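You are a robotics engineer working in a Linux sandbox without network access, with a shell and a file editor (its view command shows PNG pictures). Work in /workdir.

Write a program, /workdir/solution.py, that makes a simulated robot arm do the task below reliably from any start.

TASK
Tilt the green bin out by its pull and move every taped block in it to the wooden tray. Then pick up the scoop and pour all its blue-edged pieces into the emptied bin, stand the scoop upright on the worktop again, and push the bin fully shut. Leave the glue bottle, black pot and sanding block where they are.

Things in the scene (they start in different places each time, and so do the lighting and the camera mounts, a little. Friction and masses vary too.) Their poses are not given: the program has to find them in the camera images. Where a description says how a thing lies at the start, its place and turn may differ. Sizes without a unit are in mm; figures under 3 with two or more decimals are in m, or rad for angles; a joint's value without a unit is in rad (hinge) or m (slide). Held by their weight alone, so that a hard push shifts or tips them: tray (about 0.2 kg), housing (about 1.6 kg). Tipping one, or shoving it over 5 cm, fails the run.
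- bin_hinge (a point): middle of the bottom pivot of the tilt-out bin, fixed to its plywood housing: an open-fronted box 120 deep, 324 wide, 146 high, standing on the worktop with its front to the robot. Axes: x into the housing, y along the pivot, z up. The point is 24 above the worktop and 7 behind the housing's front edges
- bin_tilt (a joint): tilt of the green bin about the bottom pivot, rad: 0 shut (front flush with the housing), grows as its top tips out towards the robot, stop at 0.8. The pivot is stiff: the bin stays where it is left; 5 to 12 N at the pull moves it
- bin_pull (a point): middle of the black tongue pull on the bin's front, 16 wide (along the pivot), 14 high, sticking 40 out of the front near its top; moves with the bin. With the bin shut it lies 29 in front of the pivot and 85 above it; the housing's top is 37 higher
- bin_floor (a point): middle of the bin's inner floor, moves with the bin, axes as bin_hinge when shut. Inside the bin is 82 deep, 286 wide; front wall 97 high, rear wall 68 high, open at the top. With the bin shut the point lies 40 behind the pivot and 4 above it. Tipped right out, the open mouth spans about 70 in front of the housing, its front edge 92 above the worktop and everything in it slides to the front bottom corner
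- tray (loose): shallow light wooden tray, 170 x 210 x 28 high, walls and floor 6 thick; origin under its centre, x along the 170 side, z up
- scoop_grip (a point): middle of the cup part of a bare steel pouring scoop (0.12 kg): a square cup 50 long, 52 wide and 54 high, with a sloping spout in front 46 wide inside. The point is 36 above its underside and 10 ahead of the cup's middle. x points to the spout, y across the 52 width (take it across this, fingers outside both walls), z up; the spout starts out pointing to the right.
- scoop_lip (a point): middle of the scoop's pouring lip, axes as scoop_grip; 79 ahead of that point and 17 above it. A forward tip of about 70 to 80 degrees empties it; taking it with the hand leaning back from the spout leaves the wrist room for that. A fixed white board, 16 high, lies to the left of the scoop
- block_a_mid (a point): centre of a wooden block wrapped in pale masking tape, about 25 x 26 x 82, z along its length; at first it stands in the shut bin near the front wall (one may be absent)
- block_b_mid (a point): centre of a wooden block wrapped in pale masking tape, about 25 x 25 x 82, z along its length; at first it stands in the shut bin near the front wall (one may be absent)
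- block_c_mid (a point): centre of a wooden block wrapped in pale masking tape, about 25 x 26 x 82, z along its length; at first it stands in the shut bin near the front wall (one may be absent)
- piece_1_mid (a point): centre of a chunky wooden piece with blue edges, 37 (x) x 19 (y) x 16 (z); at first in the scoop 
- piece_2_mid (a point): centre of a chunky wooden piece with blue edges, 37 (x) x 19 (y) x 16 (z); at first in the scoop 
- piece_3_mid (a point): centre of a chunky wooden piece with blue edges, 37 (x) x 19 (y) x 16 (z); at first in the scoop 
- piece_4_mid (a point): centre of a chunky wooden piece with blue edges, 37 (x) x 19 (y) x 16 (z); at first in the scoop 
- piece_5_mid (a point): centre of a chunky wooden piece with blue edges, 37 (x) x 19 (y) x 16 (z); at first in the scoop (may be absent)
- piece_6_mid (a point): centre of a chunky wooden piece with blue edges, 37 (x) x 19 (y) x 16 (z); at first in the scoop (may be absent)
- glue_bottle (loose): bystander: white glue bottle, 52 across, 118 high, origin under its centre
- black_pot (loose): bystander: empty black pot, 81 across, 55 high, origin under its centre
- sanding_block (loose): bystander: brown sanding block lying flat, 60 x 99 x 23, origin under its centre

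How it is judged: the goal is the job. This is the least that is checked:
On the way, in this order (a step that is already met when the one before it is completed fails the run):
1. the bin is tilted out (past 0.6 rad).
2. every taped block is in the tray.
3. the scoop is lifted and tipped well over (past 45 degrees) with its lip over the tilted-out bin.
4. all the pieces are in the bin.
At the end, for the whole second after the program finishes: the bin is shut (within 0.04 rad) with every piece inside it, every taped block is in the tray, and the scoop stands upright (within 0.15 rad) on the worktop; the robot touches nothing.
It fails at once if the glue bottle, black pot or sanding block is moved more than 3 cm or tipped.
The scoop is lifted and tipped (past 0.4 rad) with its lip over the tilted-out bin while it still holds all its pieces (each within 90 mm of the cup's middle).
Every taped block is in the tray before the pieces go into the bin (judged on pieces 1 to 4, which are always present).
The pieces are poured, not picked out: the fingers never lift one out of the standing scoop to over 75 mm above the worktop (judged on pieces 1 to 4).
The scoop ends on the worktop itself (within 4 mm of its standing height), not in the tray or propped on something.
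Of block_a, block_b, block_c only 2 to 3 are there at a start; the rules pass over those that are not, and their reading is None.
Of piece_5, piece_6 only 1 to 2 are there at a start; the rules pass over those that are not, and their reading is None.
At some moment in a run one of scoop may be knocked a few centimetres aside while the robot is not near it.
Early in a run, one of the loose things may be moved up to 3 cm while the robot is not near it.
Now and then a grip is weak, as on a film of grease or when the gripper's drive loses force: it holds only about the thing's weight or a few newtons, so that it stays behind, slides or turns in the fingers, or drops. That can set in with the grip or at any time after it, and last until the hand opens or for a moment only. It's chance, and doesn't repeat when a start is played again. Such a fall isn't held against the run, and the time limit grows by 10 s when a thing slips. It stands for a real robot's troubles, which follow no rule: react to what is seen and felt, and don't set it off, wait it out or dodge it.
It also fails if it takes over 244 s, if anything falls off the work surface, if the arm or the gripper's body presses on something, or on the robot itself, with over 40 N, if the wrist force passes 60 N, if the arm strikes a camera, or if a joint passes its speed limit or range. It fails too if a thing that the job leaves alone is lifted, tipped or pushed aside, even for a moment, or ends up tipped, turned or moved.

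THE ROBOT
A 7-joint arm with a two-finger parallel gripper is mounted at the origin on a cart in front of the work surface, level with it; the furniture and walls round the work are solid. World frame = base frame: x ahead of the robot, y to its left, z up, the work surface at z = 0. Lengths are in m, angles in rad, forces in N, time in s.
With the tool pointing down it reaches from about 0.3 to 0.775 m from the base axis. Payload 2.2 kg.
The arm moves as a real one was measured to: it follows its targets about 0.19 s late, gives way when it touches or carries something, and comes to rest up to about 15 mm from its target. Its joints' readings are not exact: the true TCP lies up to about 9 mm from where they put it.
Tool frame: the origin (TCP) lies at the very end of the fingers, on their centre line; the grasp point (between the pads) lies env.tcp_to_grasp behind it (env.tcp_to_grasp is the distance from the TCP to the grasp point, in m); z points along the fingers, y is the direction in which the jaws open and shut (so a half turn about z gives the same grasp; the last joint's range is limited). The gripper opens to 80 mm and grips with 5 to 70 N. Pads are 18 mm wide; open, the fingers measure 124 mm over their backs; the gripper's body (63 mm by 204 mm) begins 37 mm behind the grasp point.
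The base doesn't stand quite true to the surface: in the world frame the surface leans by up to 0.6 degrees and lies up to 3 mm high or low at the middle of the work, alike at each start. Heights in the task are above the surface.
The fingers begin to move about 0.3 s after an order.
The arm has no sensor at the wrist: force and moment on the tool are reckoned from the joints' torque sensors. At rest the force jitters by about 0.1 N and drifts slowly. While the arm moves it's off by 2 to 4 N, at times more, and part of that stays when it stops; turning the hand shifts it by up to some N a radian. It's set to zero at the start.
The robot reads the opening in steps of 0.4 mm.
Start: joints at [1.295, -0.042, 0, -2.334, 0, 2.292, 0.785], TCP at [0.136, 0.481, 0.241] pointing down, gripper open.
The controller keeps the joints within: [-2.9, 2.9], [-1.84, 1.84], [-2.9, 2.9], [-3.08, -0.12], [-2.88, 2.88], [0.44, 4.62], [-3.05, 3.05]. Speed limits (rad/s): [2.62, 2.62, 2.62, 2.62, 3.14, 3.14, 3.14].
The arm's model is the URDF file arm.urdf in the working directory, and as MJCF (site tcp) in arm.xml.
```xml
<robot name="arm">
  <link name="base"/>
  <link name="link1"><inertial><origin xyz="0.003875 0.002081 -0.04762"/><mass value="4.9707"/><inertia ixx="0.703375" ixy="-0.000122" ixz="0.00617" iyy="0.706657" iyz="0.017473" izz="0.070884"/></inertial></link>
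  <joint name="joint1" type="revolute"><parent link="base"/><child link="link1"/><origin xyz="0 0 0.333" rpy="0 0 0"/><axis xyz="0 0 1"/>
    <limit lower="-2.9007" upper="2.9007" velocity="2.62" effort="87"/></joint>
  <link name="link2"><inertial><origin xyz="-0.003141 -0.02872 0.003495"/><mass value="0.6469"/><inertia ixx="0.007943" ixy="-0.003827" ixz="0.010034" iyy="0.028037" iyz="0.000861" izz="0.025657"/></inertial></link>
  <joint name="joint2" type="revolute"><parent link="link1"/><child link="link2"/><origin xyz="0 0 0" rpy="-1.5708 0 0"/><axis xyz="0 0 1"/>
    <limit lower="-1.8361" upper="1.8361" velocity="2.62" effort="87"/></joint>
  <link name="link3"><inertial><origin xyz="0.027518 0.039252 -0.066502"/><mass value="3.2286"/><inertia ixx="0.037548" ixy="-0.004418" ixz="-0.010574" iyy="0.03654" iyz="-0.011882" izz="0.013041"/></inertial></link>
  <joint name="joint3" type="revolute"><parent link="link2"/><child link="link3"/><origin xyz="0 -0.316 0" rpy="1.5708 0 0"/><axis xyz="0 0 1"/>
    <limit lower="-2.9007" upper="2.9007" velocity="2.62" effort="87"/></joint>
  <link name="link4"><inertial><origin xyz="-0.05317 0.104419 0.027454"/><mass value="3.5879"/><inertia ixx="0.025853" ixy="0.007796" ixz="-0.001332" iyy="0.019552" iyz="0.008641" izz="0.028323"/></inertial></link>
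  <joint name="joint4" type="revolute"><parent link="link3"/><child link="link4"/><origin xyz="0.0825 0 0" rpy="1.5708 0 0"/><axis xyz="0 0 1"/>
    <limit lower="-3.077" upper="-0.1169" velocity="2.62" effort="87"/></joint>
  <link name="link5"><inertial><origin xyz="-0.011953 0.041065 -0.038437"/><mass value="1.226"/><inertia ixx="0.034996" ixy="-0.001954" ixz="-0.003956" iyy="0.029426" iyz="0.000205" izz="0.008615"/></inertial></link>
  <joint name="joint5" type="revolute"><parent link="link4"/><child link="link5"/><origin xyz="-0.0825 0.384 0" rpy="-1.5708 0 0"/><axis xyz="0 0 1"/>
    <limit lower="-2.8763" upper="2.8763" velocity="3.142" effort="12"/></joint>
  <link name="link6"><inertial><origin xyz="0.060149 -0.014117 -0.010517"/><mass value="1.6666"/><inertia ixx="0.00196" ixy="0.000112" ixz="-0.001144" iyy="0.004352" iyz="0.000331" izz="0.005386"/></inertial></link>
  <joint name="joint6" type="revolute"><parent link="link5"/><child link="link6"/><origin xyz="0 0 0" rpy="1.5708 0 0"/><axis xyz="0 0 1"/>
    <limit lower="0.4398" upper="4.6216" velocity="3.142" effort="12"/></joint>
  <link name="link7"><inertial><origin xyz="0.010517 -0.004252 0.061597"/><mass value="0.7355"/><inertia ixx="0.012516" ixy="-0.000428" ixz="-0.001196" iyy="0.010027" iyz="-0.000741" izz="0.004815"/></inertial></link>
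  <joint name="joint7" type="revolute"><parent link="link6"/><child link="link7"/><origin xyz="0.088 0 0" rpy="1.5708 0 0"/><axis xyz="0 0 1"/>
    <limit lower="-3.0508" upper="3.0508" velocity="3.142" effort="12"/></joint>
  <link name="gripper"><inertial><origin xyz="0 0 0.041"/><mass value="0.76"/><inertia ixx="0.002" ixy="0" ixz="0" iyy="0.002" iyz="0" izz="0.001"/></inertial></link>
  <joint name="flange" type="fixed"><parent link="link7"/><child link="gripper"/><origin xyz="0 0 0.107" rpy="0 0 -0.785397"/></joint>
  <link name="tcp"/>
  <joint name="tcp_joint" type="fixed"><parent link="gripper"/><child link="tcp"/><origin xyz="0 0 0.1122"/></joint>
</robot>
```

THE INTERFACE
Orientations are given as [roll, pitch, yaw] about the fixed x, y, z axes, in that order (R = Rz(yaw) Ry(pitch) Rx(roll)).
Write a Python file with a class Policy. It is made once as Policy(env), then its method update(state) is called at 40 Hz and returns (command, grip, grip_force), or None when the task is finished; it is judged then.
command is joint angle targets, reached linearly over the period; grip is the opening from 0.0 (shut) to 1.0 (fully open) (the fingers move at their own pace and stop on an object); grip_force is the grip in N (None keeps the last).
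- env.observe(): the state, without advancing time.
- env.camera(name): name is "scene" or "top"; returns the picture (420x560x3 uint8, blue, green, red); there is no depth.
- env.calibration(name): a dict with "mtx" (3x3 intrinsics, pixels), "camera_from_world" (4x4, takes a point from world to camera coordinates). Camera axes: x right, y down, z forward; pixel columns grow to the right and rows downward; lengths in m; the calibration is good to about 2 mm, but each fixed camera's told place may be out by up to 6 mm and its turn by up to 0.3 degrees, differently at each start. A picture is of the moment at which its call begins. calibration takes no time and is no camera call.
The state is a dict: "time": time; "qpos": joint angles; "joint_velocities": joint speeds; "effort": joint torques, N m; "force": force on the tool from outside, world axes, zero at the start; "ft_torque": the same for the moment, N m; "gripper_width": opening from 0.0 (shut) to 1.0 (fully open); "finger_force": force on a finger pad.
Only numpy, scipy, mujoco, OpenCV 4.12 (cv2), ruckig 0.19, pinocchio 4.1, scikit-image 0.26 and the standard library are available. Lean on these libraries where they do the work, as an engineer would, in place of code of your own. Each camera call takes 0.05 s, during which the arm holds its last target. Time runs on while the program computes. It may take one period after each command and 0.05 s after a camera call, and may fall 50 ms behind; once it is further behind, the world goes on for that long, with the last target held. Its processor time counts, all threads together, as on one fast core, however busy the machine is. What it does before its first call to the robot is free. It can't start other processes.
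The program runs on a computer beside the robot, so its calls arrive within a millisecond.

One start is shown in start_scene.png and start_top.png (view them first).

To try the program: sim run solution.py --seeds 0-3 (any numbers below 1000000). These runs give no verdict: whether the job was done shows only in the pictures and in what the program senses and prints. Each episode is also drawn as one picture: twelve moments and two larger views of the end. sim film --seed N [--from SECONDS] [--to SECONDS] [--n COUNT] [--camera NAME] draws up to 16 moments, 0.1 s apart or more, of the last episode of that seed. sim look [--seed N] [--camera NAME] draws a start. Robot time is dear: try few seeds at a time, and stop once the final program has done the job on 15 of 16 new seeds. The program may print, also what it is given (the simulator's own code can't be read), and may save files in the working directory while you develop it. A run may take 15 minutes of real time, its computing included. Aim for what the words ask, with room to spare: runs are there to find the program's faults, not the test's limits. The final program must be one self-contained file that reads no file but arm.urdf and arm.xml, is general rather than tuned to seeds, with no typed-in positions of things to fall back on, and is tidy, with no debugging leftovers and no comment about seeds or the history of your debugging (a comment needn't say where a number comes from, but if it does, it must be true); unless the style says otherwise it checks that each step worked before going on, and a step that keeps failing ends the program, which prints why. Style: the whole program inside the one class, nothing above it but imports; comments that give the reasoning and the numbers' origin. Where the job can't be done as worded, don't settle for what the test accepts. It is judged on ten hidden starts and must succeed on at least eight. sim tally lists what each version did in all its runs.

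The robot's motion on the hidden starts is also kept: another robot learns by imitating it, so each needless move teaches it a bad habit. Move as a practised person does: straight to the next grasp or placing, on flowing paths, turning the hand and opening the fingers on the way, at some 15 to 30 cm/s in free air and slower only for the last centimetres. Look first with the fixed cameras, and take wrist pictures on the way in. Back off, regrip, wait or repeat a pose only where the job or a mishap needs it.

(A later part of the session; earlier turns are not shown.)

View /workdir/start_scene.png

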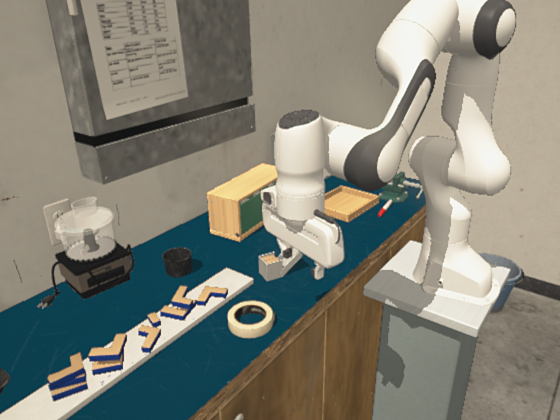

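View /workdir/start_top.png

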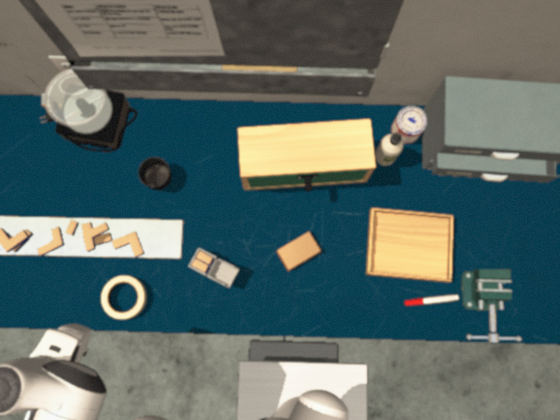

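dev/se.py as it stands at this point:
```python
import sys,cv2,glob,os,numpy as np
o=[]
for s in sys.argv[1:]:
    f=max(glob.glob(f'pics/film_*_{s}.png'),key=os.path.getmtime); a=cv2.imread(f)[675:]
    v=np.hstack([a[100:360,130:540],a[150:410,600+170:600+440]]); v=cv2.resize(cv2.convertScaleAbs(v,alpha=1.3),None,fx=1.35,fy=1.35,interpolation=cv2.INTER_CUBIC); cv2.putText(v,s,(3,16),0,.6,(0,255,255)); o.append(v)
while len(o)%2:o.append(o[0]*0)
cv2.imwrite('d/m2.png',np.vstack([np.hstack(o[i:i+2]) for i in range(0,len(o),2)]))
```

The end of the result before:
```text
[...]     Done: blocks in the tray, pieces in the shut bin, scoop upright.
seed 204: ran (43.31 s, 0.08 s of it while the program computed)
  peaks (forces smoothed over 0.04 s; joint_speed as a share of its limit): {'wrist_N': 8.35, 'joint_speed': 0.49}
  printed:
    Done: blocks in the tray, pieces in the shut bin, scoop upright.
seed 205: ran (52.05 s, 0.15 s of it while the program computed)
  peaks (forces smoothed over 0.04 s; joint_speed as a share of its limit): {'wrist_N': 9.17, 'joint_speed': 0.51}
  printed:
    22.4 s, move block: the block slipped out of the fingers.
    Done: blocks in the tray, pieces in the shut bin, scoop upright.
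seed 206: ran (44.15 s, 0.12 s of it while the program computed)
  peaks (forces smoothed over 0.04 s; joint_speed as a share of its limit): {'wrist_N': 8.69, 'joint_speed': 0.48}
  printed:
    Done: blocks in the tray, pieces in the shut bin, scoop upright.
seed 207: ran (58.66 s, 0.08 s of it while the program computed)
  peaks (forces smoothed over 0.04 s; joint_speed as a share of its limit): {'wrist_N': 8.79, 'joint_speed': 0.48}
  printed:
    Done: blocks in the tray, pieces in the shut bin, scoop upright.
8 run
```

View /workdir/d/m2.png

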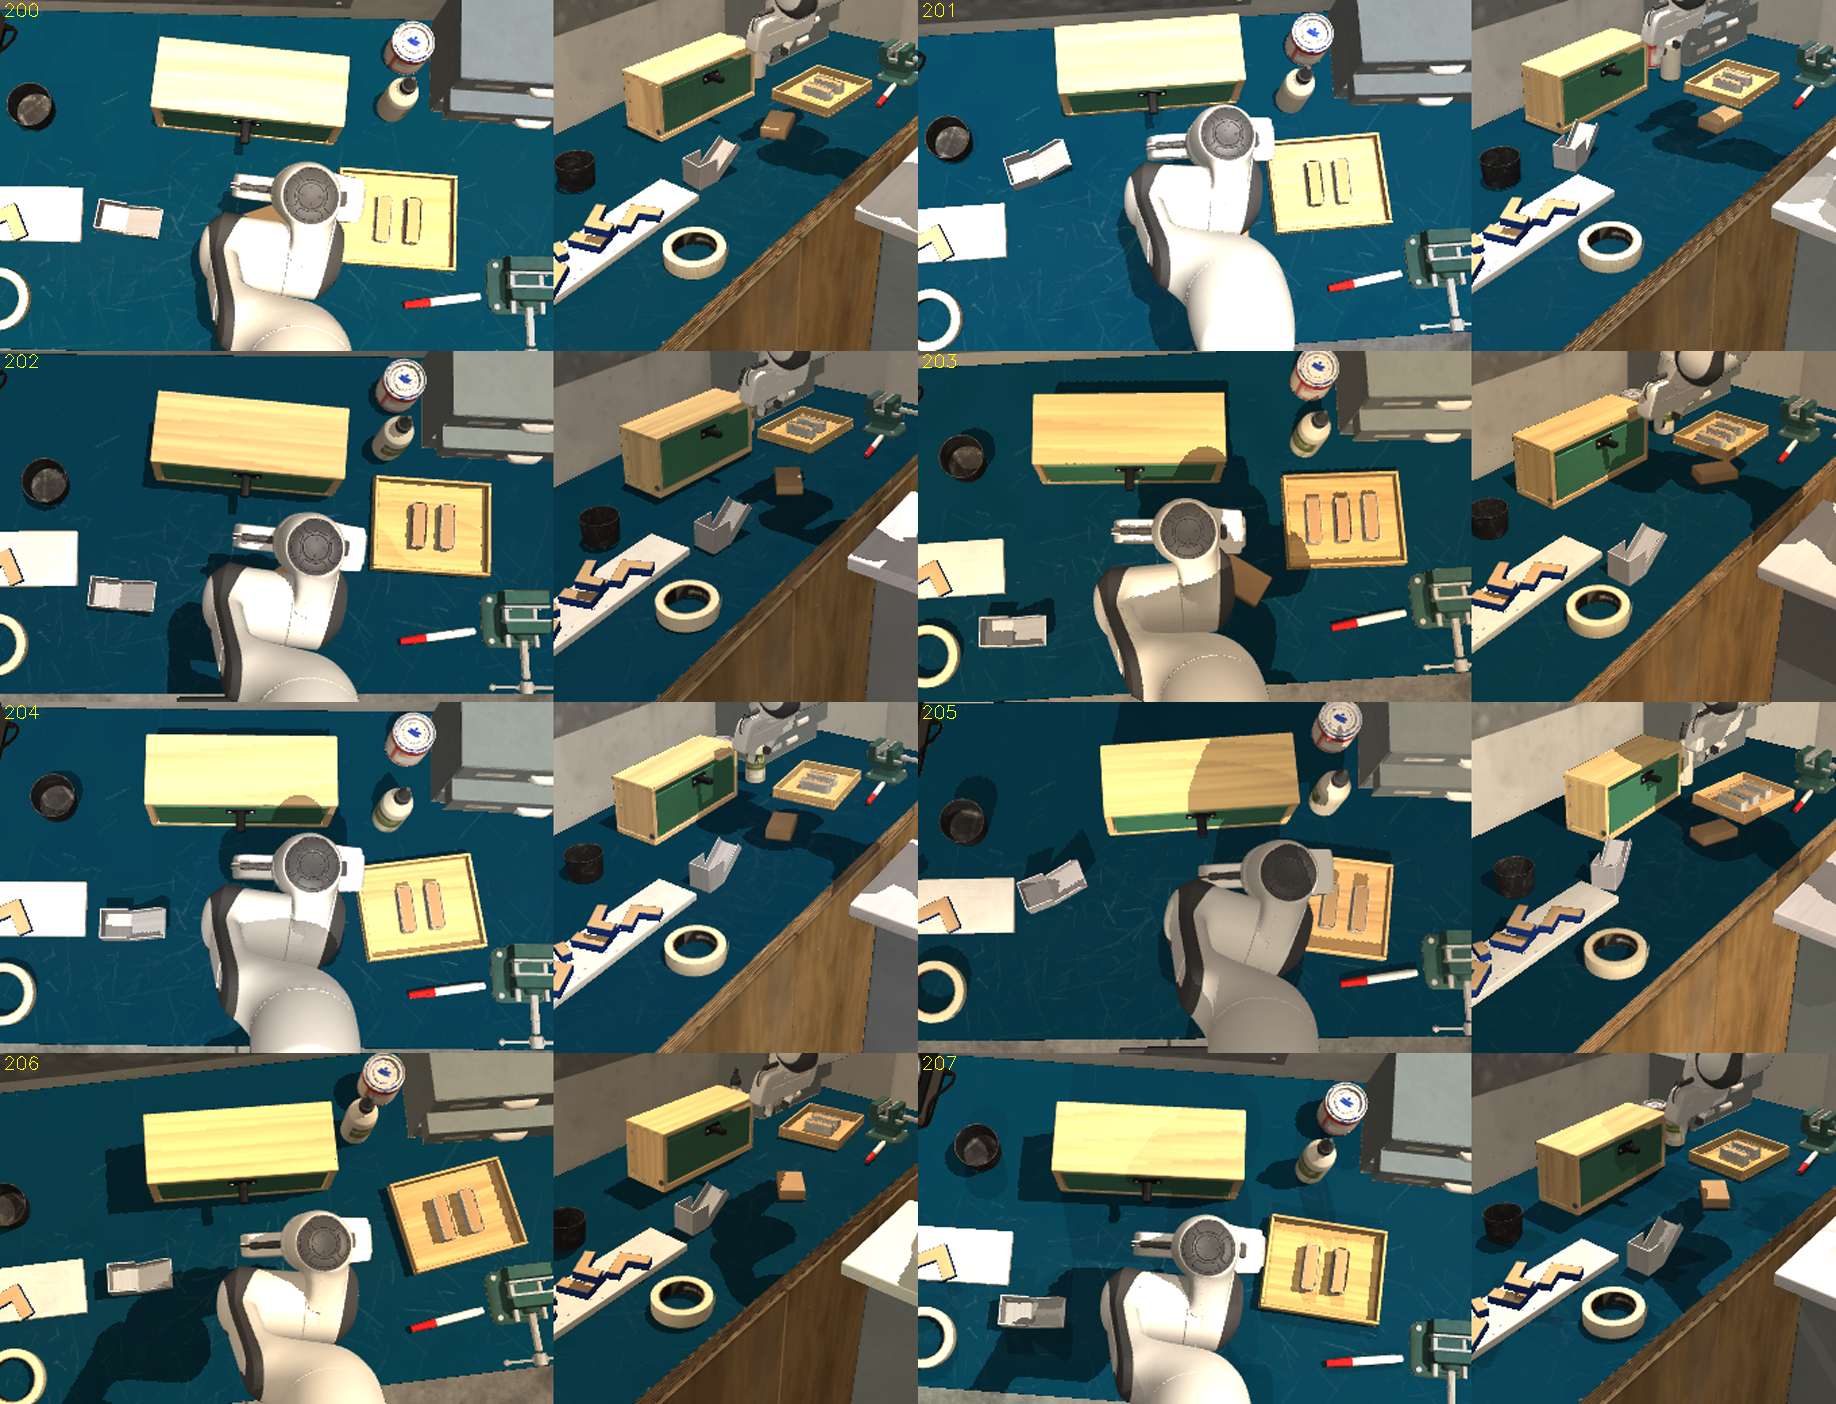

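```bash
cd /workdir && cat > dev/chk.py <<'E'
import sys,cv2,re,subprocess,numpy as np
T={s:float(t) for s,t in re.findall(r'seed (\d+): ran \(([\d.]+) s',open(sys.argv[1]).read())}
def fr(s,a,b,n):
    f=subprocess.run(f'sim film --seed {s} --from {a} --to {b} --n {n} --camera top',shell=True,capture_output=True,text=True).stdout.split()[-1]
    im=cv2.imread(f); h,w=im.shape[0]//2,im.shape[1]//2
    return [im[r*h:(r+1)*h,c*w:(c+1)*w] for r in(0,1) for c in(0,1)]
o=[]
for s,t in T.items():
    A=fr(s,0,t,4); B=fr(s,t-9.6,t-2.2,4); h,w=A[0].shape[:2]
    crop=lambda v:cv2.convertScaleAbs(v[int(.22*h):int(.76*h),int(.2*w):int(.84*w)],alpha=1.25)
    g=lambda v:v[...,2]
    ov=np.dstack([g(A[0]),g(A[0]),g(B[0])]); ov2=np.dstack([g(A[0]),g(A[0]),g(A[3])])
    row=np.hstack([crop(A[0]),crop(B[0]),crop(ov),crop(ov2)]); cv2.putText(row,s,(3,16),0,.6,(0,255,255)); o.append(row)
cv2.imwrite('d/m.png',np.vstack(o)); print(np.vstack(o).shape)
E
python3 dev/chk.py d/v2.log
```

View /workdir/d/m.png

```text
(1944, 1536, 3)
```

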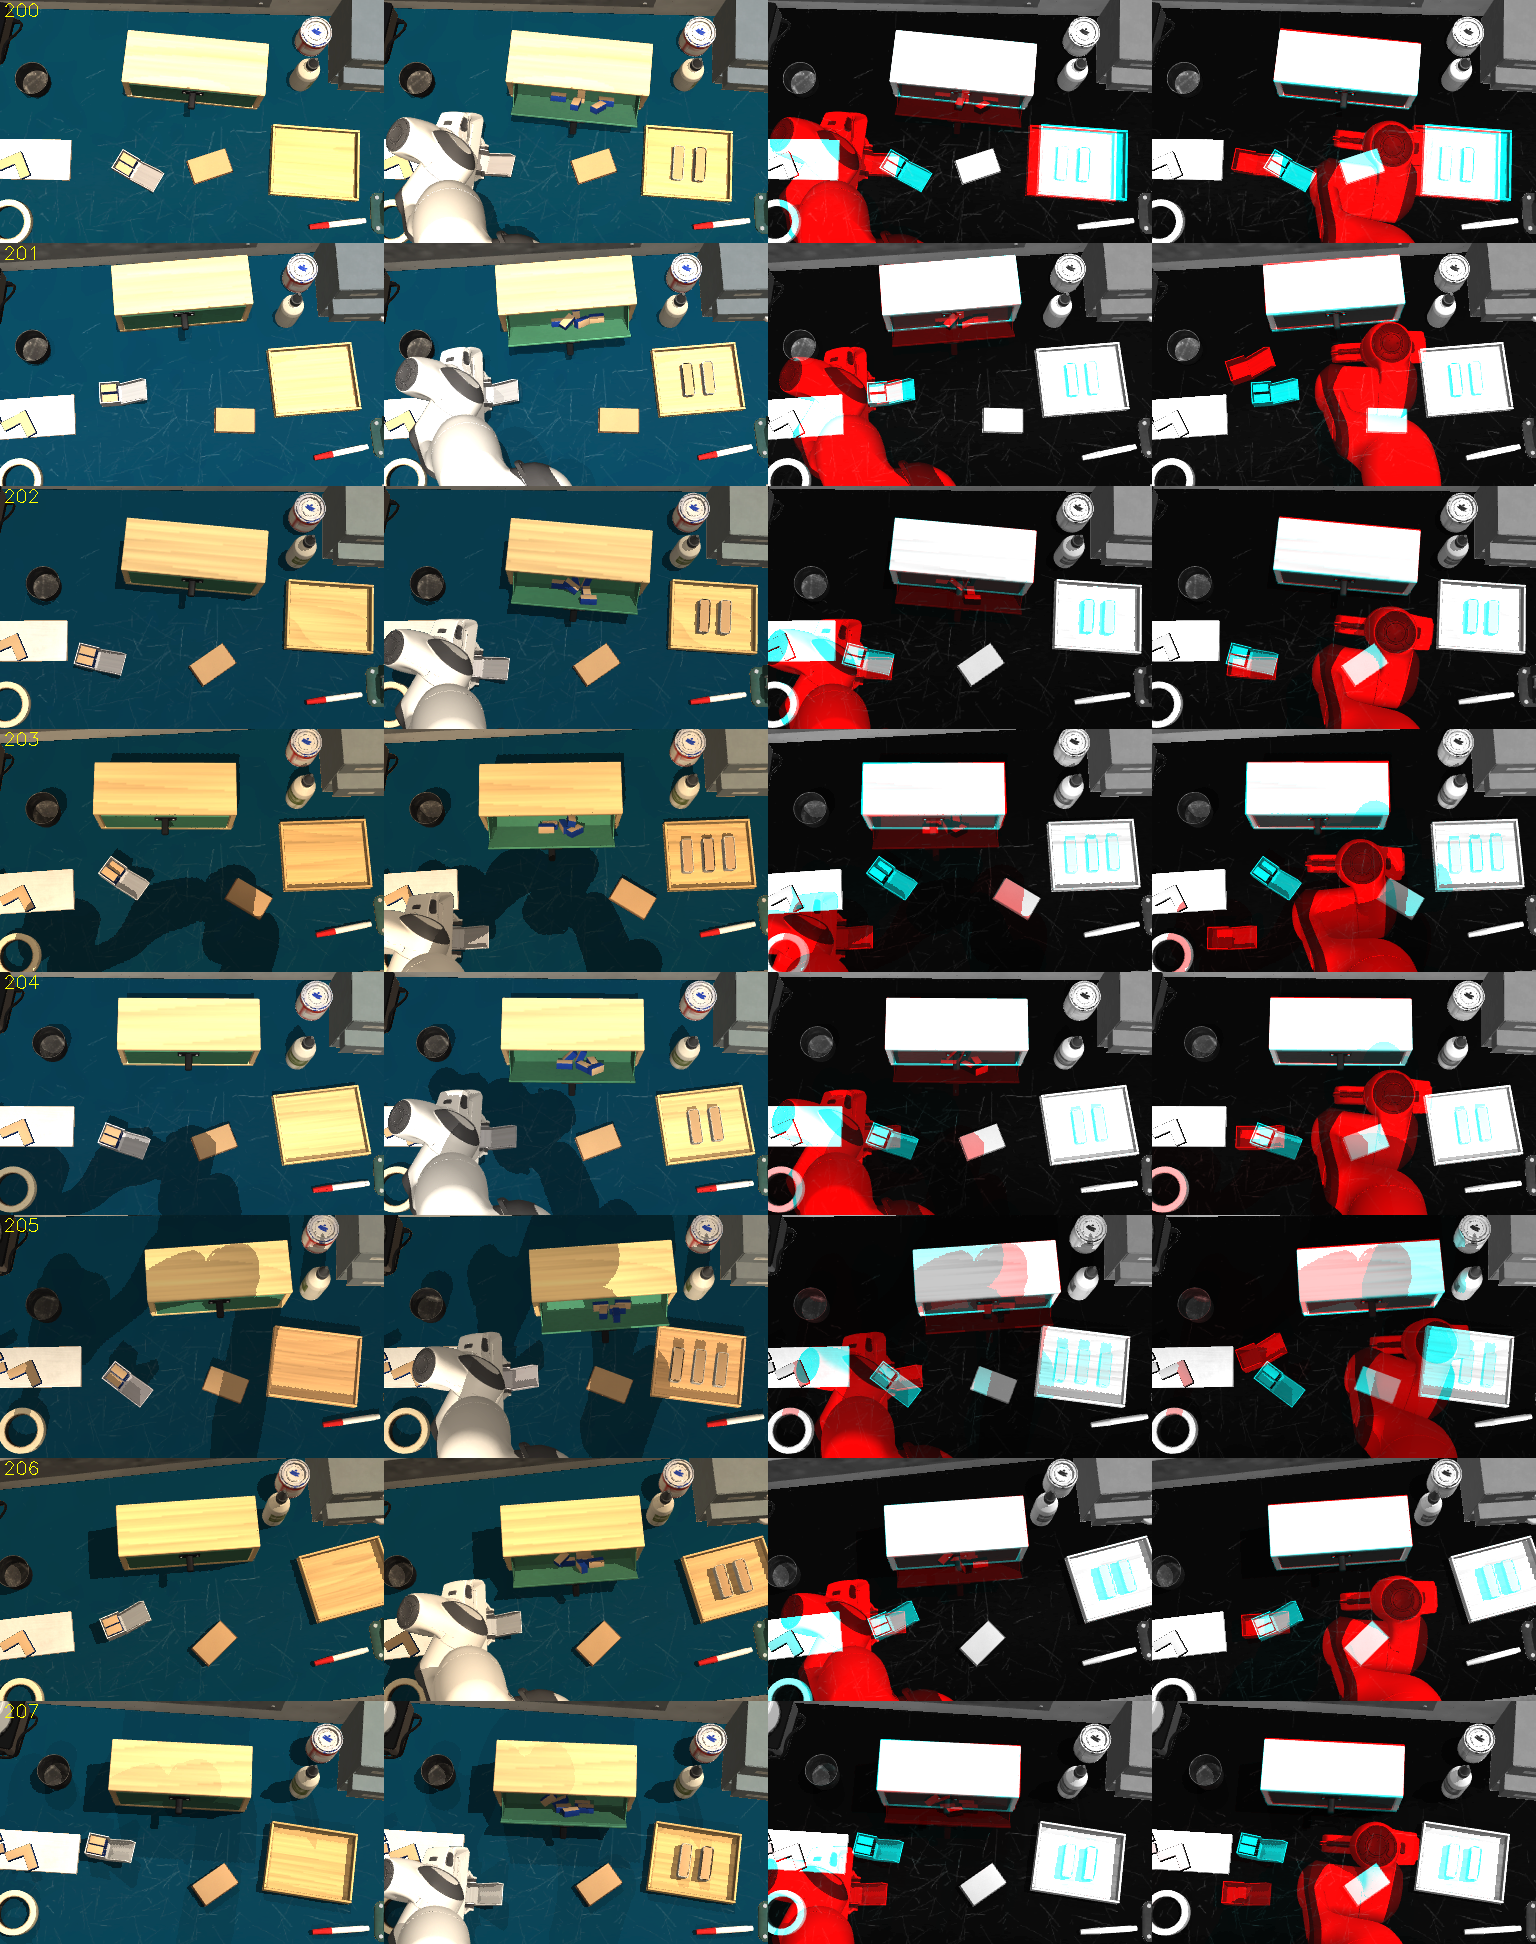

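```bash
cd /workdir && a=$(sim film --seed 207 --from 0 --to 45 --n 16 --camera top | awk '{print $NF}'); b=$(sim film --seed 203 --from 2.4 --to 4.5 --n 8 --camera scene| awk '{print $NF}'); c=$(sim film --seed 200 --from 0 --to 9 --n 4 --camera top| awk '{print $NF}'); python3 - $a $b $c <<'E'
import cv2,sys,numpy as np
a,b,c=[cv2.imread(f) for f in sys.argv[1:]]
bb=np.hstack([cv2.resize(b[r*300:(r+1)*300,k*400:(k+1)*400][100:220,130:250],(300,300),interpolation=cv2.INTER_CUBIC) for r,k in((0,1),(0,2),(1,0),(1,1))])
cc=np.hstack([cv2.resize(c[r*450:(r+1)*450,k*600:(k+1)*600],(300,225)) for r in(0,1) for k in(0,1)])
cv2.imwrite('d/m.png',cv2.resize(np.vstack([a,bb,cc]),None,fx=1.4,fy=1.4))
E
```

View /workdir/d/m.png

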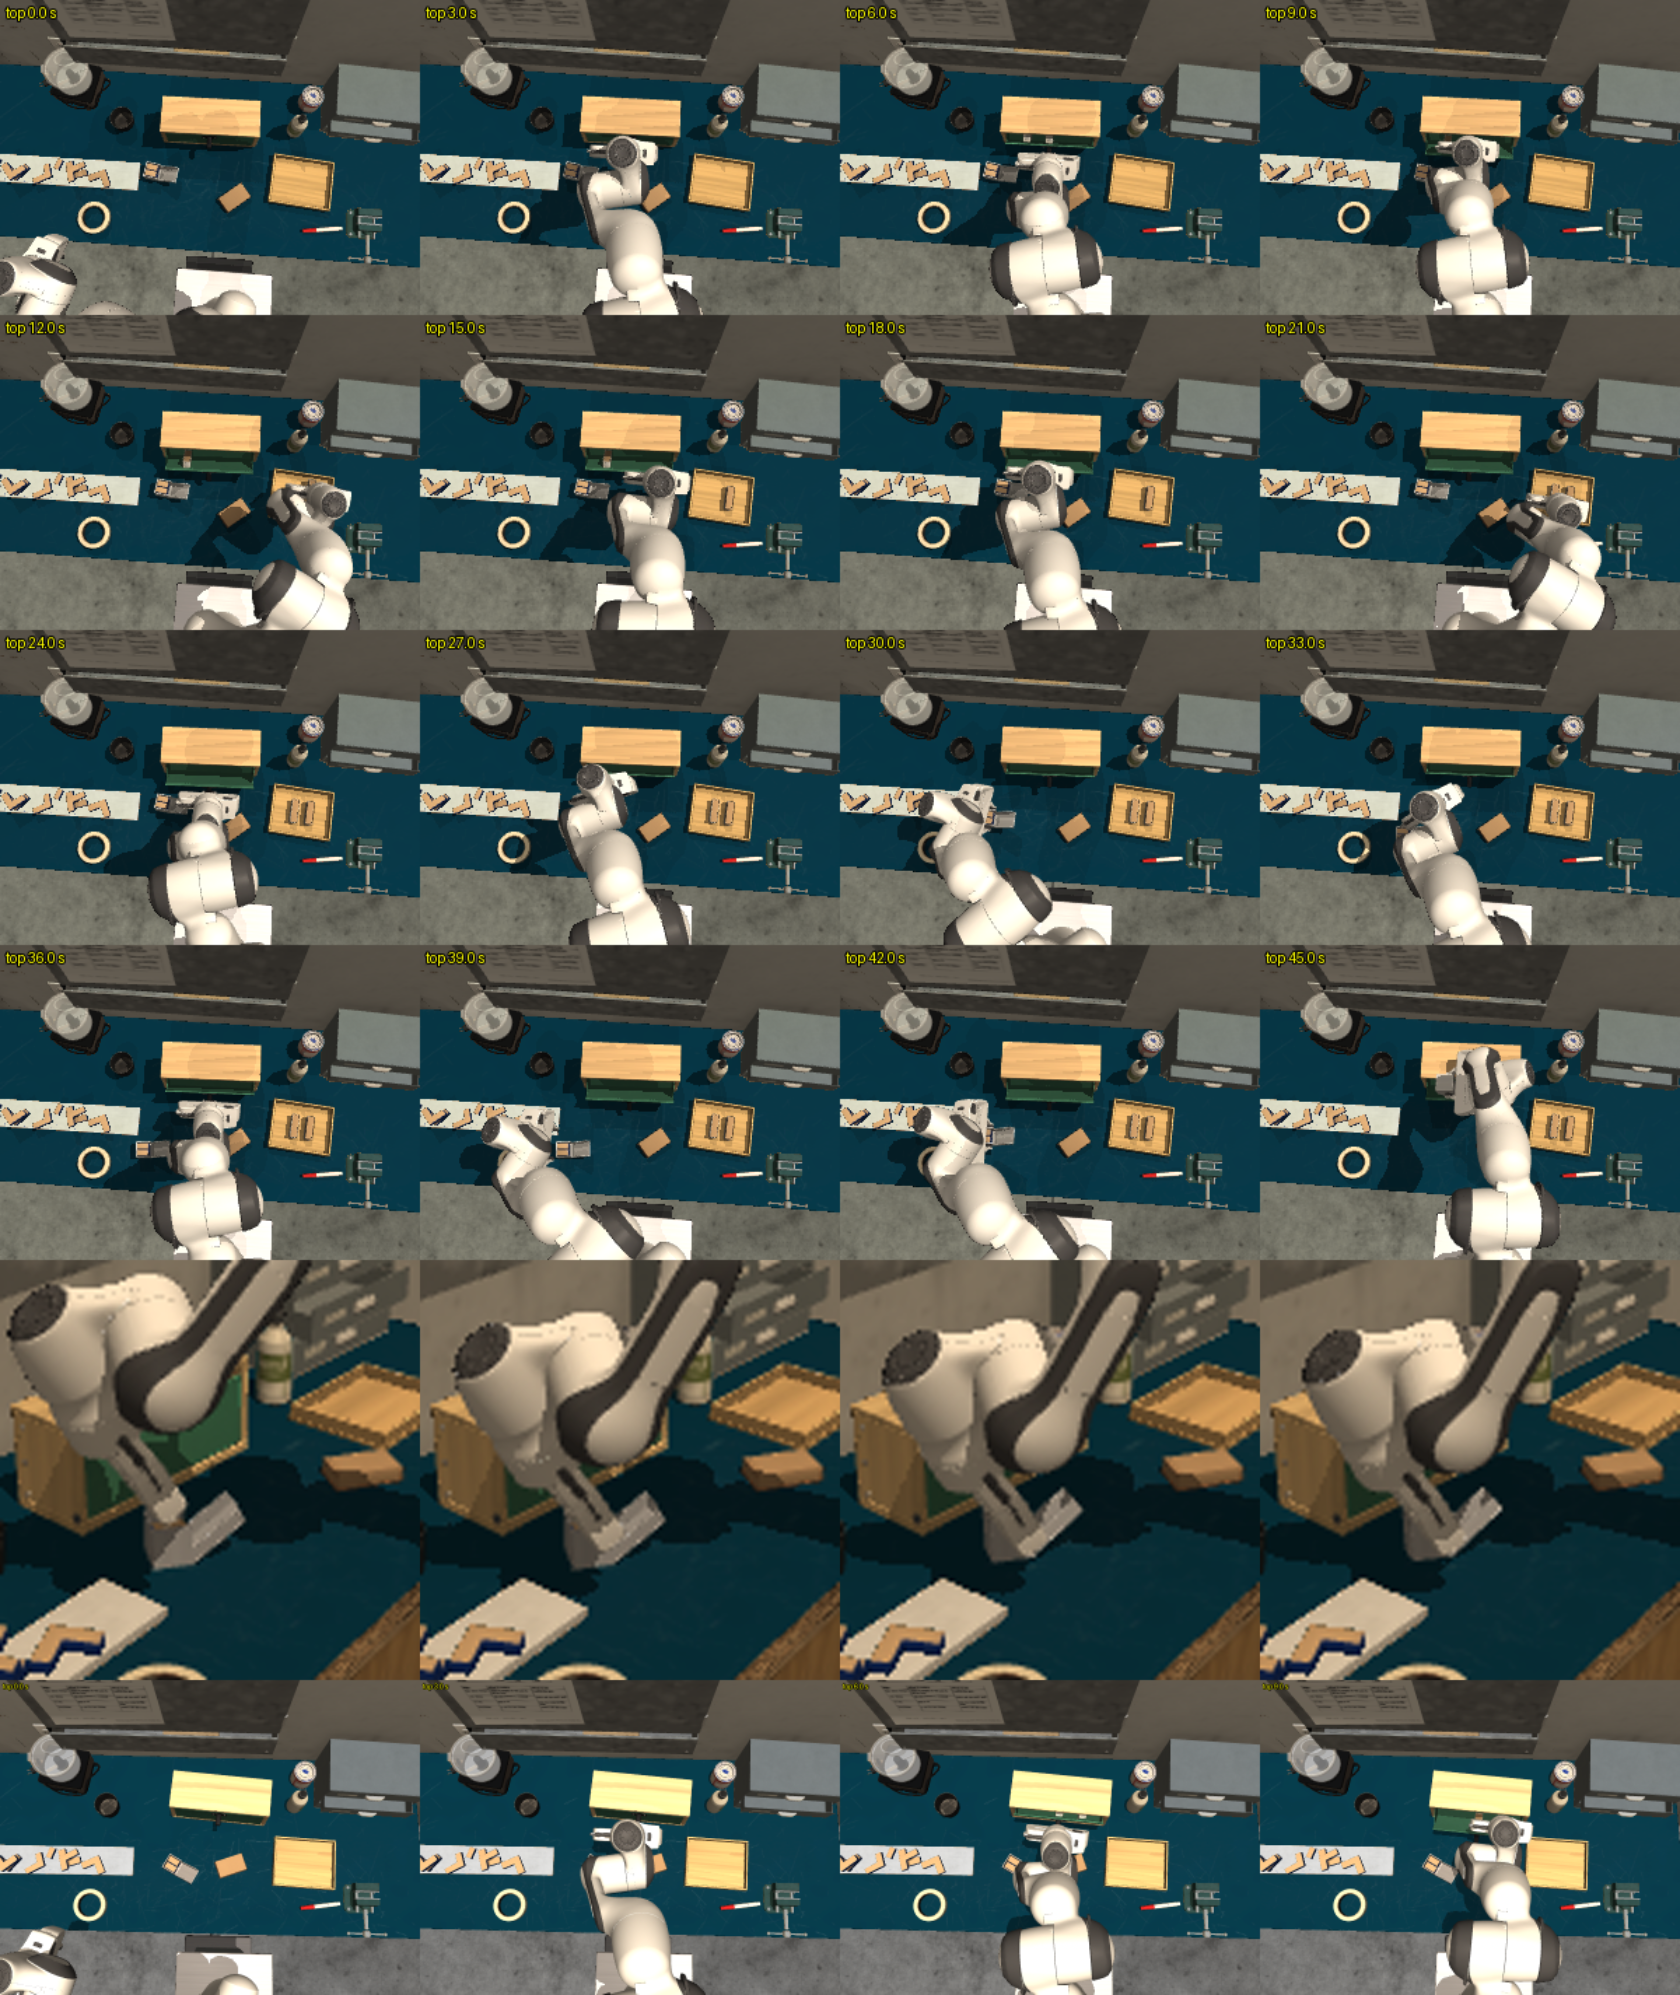

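```bash
cd /workdir && md5sum solution.py; sim run solution.py --seeds 208-215 | grep -v drawn | tee d/v3.log; python3 dev/se.py 208 209 210 211 212 213 214 215; python3 dev/chk.py d/v3.log
```

View /workdir/d/m2.png

View /workdir/d/m.png

```text
940af136f9526dc571d5cc18b944149d  solution.py
seed 208: ran (42.37 s, 0.09 s of it while the program computed)
  peaks (forces smoothed over 0.04 s; joint_speed as a share of its limit): {'wrist_N': 8.76, 'joint_speed': 0.72}
  printed:
    Done: blocks in the tray, pieces in the shut bin, scoop upright.
seed 209: ran (49.36 s, 0.08 s of it while the program computed)
  peaks (forces smoothed over 0.04 s; joint_speed as a share of its limit): {'wrist_N': 8.75, 'joint_speed': 0.71}
  printed:
    Done: blocks in the tray, pieces in the shut bin, scoop upright.
seed 210: ran (47.18 s, 0.08 s of it while the program computed)
  peaks (forces smoothed over 0.04 s; joint_speed as a share of its limit): {'wrist_N': 8.75, 'joint_speed': 0.51}
  printed:
    9.8 s, move block: the block slipped out of the fingers.
    Done: blocks in the tray, pieces in the shut bin, scoop upright.
seed 211: ran (40.76 s, 0.08 s of it while the program computed)
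  peaks (forces smoothed over 0.04 s; joint_speed as a share of its limit): {'wrist_N': 8.73, 'joint_speed': 0.52}
  printed:
    Done: blocks in the tray, pieces in the shut bin, scoop upright.
seed 212: ran (41.83 s)
  peaks (forces smoothed over 0.04 s; joint_speed as a share of its limit): {'wrist_N': 8.72, 'joint_speed': 0.48}
  printed:
    Done: blocks in the tray, pieces in the shut bin, scoop upright.
seed 213: ran (41.02 s, 0.09 s of it while the program computed)
  peaks (forces smoothed over 0.04 s; joint_speed as a share of its limit): {'wrist_N': 8.75, 'joint_speed': 0.48}
  printed:
    Done: blocks in the tray, pieces in the shut bin, scoop upright.
seed 214: ran (54.23 s, 0.17 s of it while the program computed)
  peaks (forces smoothed over 0.04 s; joint_speed as a share of its limit): {'wrist_N': 9.31, 'joint_speed': 0.48}
  printed:
    31.2 s, pour: the grip has gone weak.
    Done: blocks in the tray, pieces in the shut bin, scoop upright.
seed 215: ran (59.9 s, 0.1 s of it while the program computed)
  peaks (forces smoothed over 0.04 s; joint_speed as a share of its limit): {'wrist_N': 12.91, 'joint_speed': 0.5}
  printed:
    3.0 s, shift scoop: the hand has run into something.
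    Done: blocks in the tray, pieces in the shut bin, scoop upright.
8 run
(1944, 1536, 3)
```

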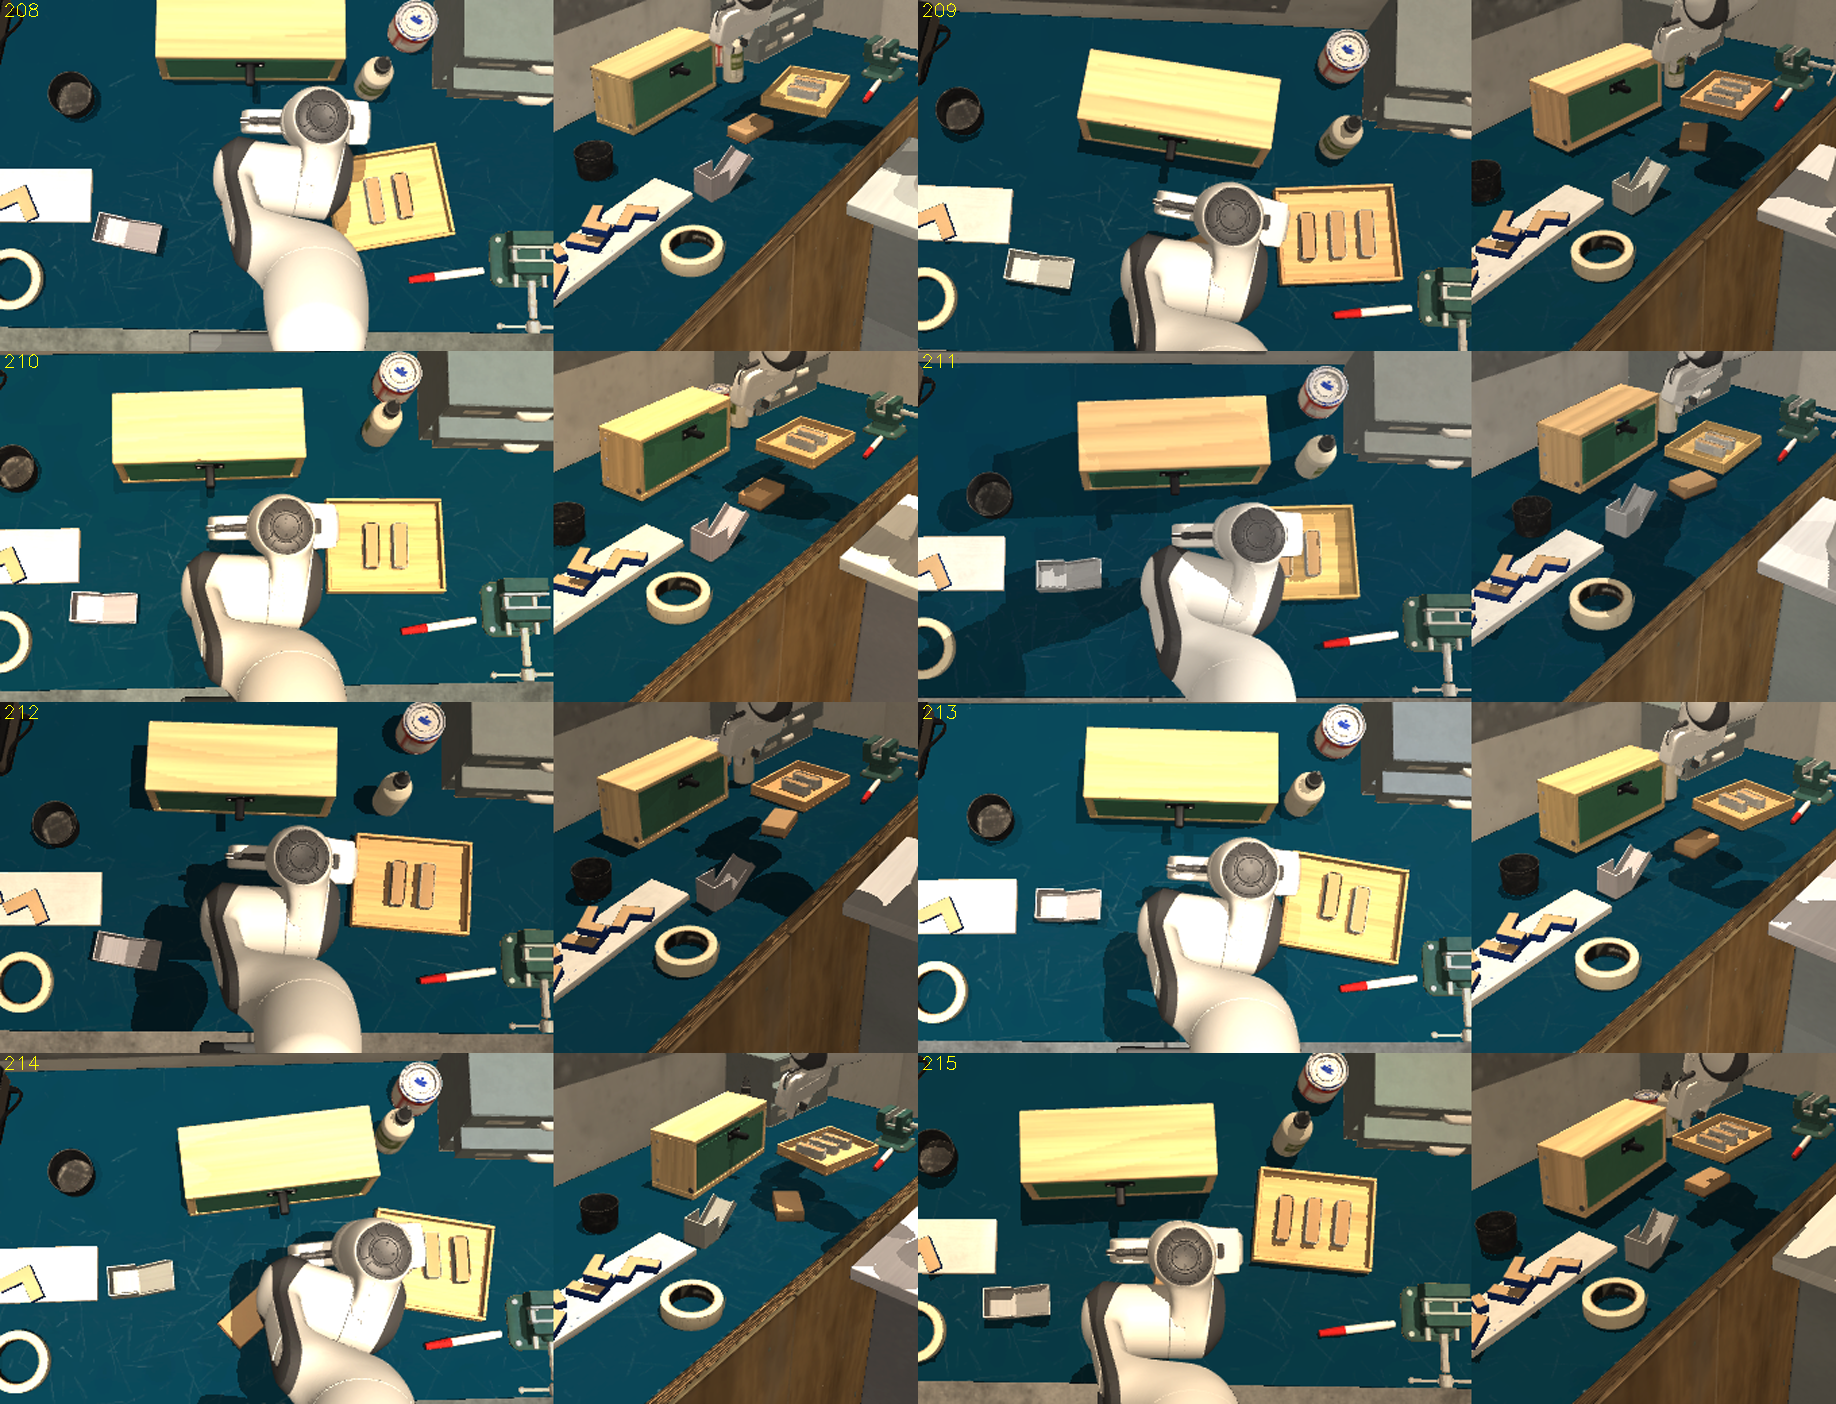

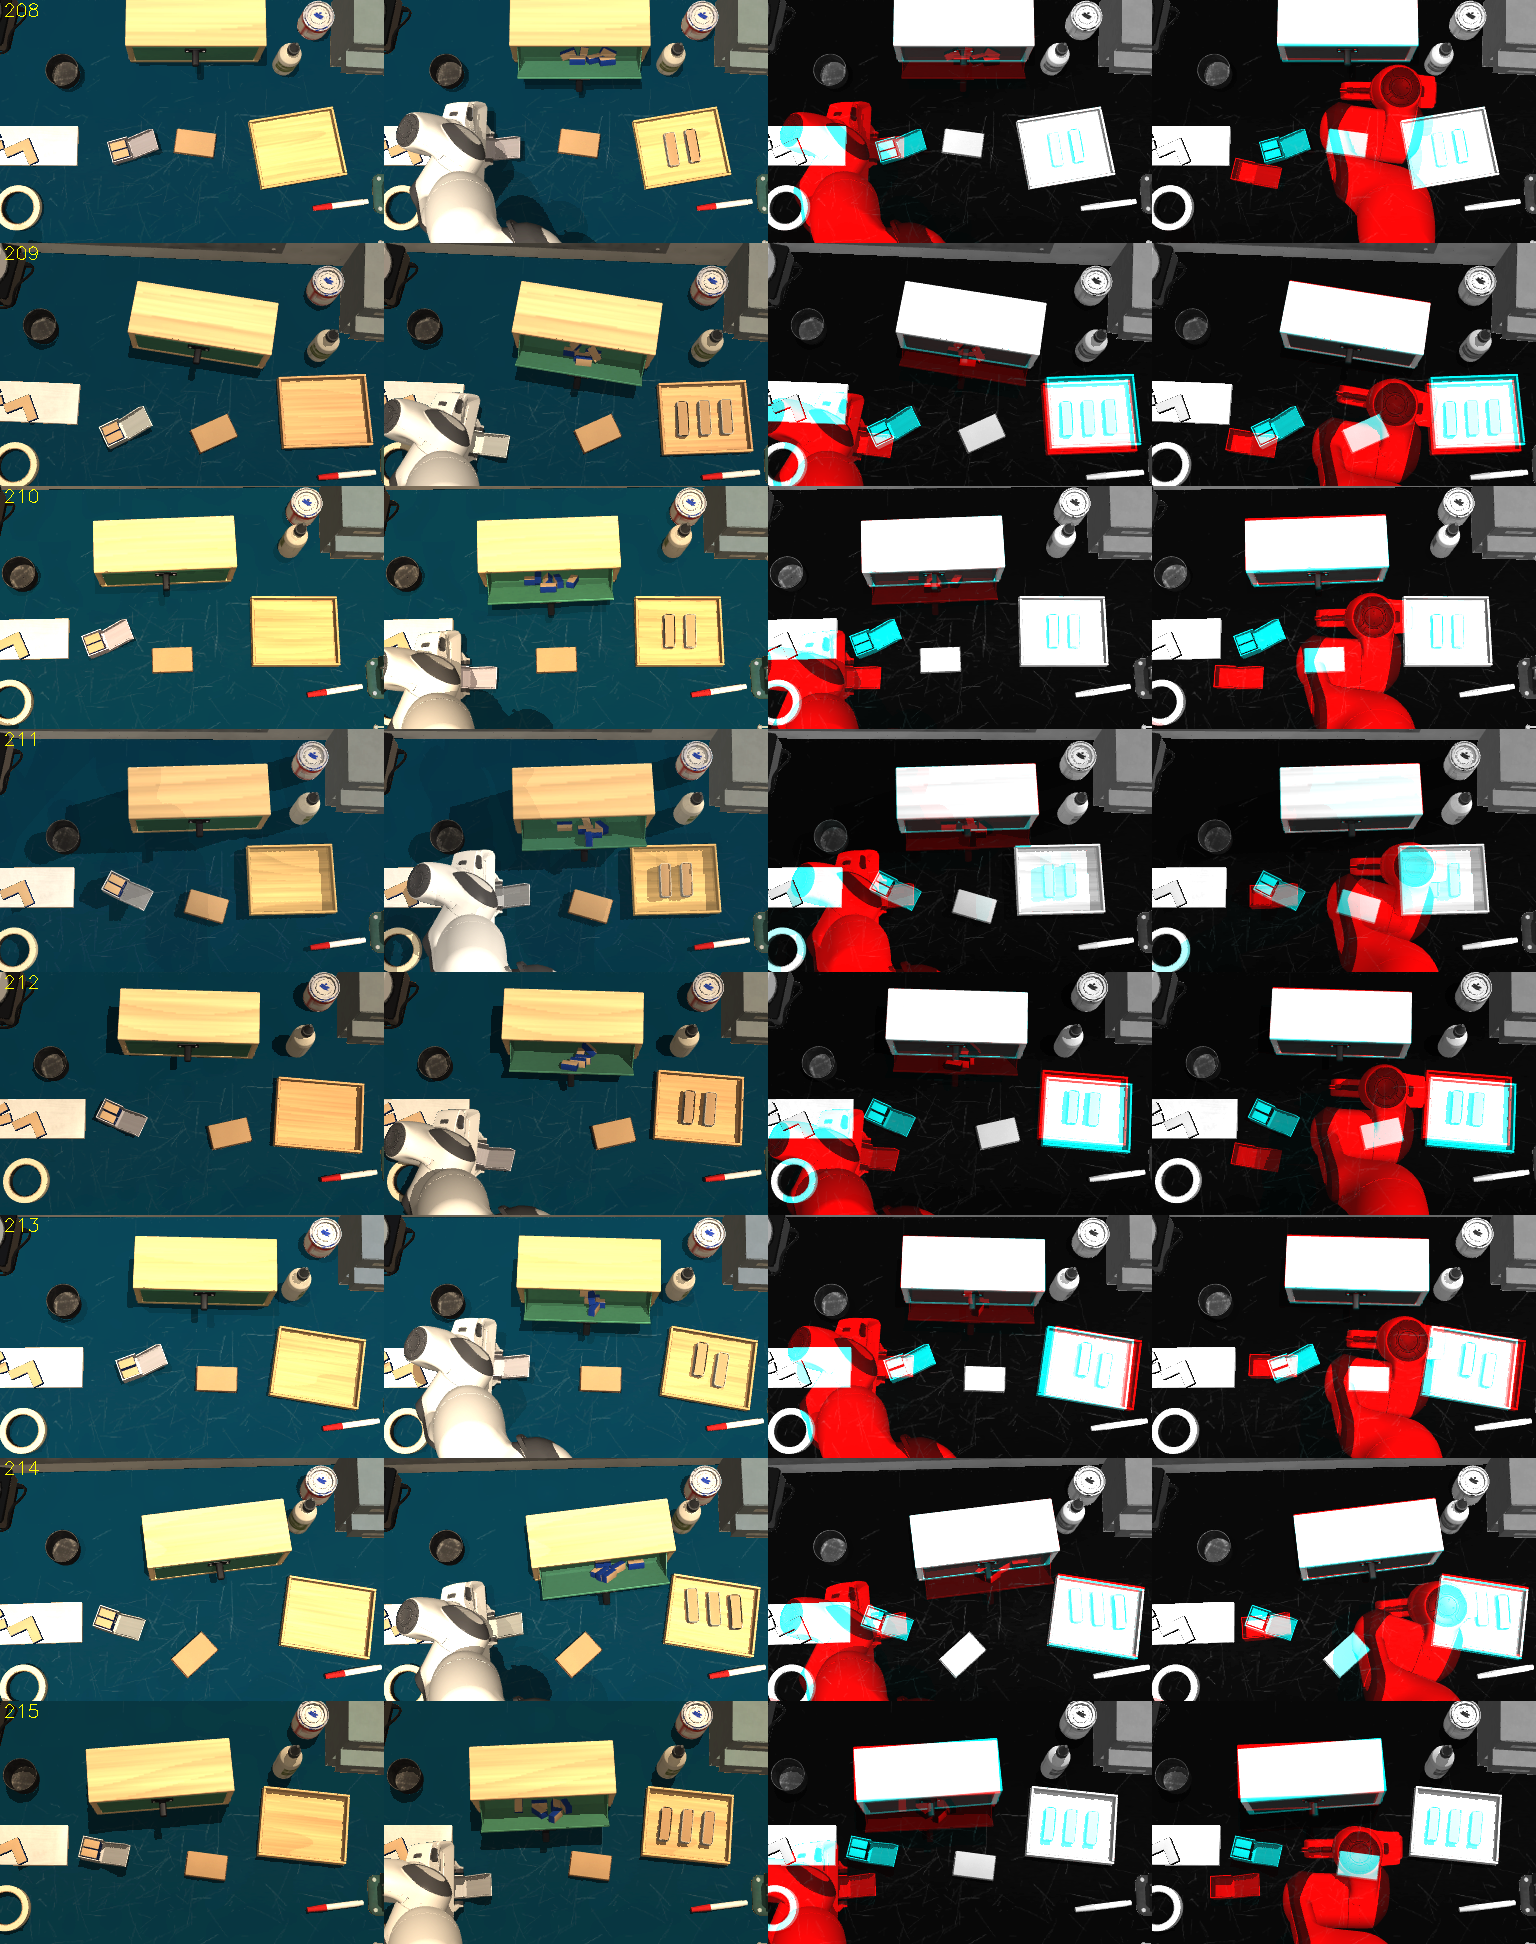

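```bash
cd /workdir && python3 - <<'E'
import cv2,subprocess,numpy as np
o=[]
for s in (209,212,213,214,215):
    f=subprocess.run(f'sim film --seed {s} --from 0 --to 6.9 --n 4 --camera top',shell=True,capture_output=True,text=True).stdout.split()[-1]
    im=cv2.imread(f); h,w=im.shape[0]//2,im.shape[1]//2; a,b=im[:h,:w,2],im[h:,w:,2]
    v=np.dstack([a,a,b])[100:340,130:500].copy(); cv2.putText(v,str(s),(3,16),0,.6,(0,255,255)); o.append(v)
cv2.imwrite('d/m.png',np.hstack(o))
E
sim tally | tail -25; md5sum solution.py; grep -niE "seed|debug|pickle|open\(" solution.py; head -12 solution.py; wc -l solution.py
```

View /workdir/d/m.png

```text
versions 1-5: 30 runs
version 6, dev/devrun.py: 2 runs, on seeds 0-1; peak wrist force 10 N, highest fall 19 mm, largest shift of a thing to be left alone 0 mm
version 7, dev/devrun.py: 8 runs, on seeds 2-9; peak wrist force 36 N, highest fall 46 mm, largest shift of a thing to be left alone 96 mm
version 8, dev/devrun.py: 3 runs, on seeds 0-2; peak wrist force 19 N, highest fall 24 mm, largest shift of a thing to be left alone 0 mm
version 9, dev/devrun.py: 3 runs, on seeds 13,48,71; peak wrist force 15 N, highest fall 41 mm, largest shift of a thing to be left alone 0 mm
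version 10, dev/devrun.py: 2 runs, on seeds 14-15; peak wrist force 11 N, highest fall 81 mm, largest shift of a thing to be left alone 0 mm
version 11, dev/devrun.py: 2 runs, on seeds 19-20; peak wrist force 11 N, highest fall 15 mm, largest shift of a thing to be left alone 0 mm
version 12, dev/devrun.py: 2 runs, on seeds 11,19; peak wrist force 28 N, highest fall 26 mm, largest shift of a thing to be left alone 0 mm
version 13, dev/devrun.py: 1 runs, on seeds 19; peak wrist force 12 N, highest fall 50 mm, largest shift of a thing to be left alone 0 mm
version 14, solution.py: 6 runs, on seeds 100-105; peak wrist force 10 N, highest fall 50 mm, largest shift of a thing to be left alone 0 mm
version 15, dev/devrun.py: 1 runs, on seeds 103; peak wrist force 10 N, highest fall 20 mm, largest shift of a thing to be left alone 0 mm
version 16, dev/devrun.py: 2 runs, on seeds 60,103; peak wrist force 17 N, highest fall 21 mm, largest shift of a thing to be left alone 0 mm
version 17, solution.py as it stands: 16 runs, on seeds 200-215; peak wrist force 15 N, highest fall 44 mm, largest shift of a thing to be left alone 0 mm
940af136f9526dc571d5cc18b944149d  solution.py
1015:    def _ik(self, pos, rot, seed):
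1021:        q = np.array(seed)
import collections
import itertools

import cv2
import numpy as np
import pinocchio as pin
from scipy.interpolate import CubicSpline
from scipy.ndimage import map_coordinates


class Policy:
    """Empty the tilt-out bin into the tray, pour the scoop into the bin, and shut the bin.
1186 solution.py
```

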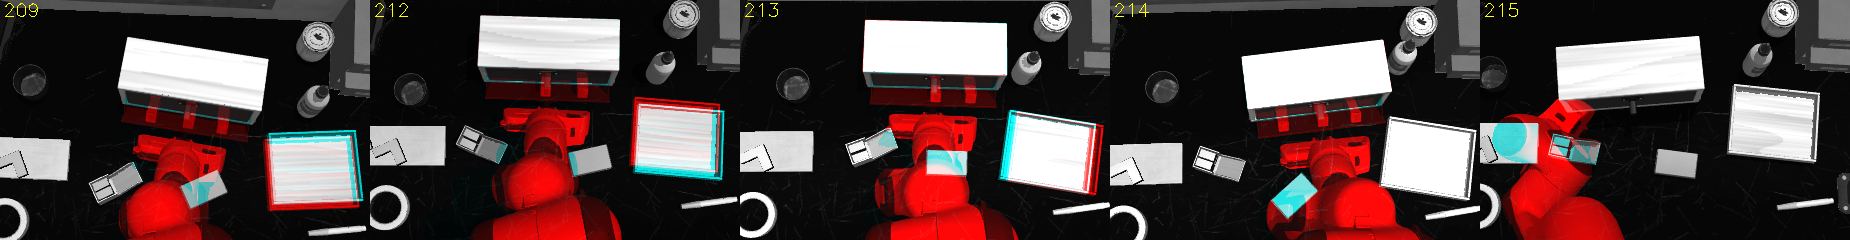

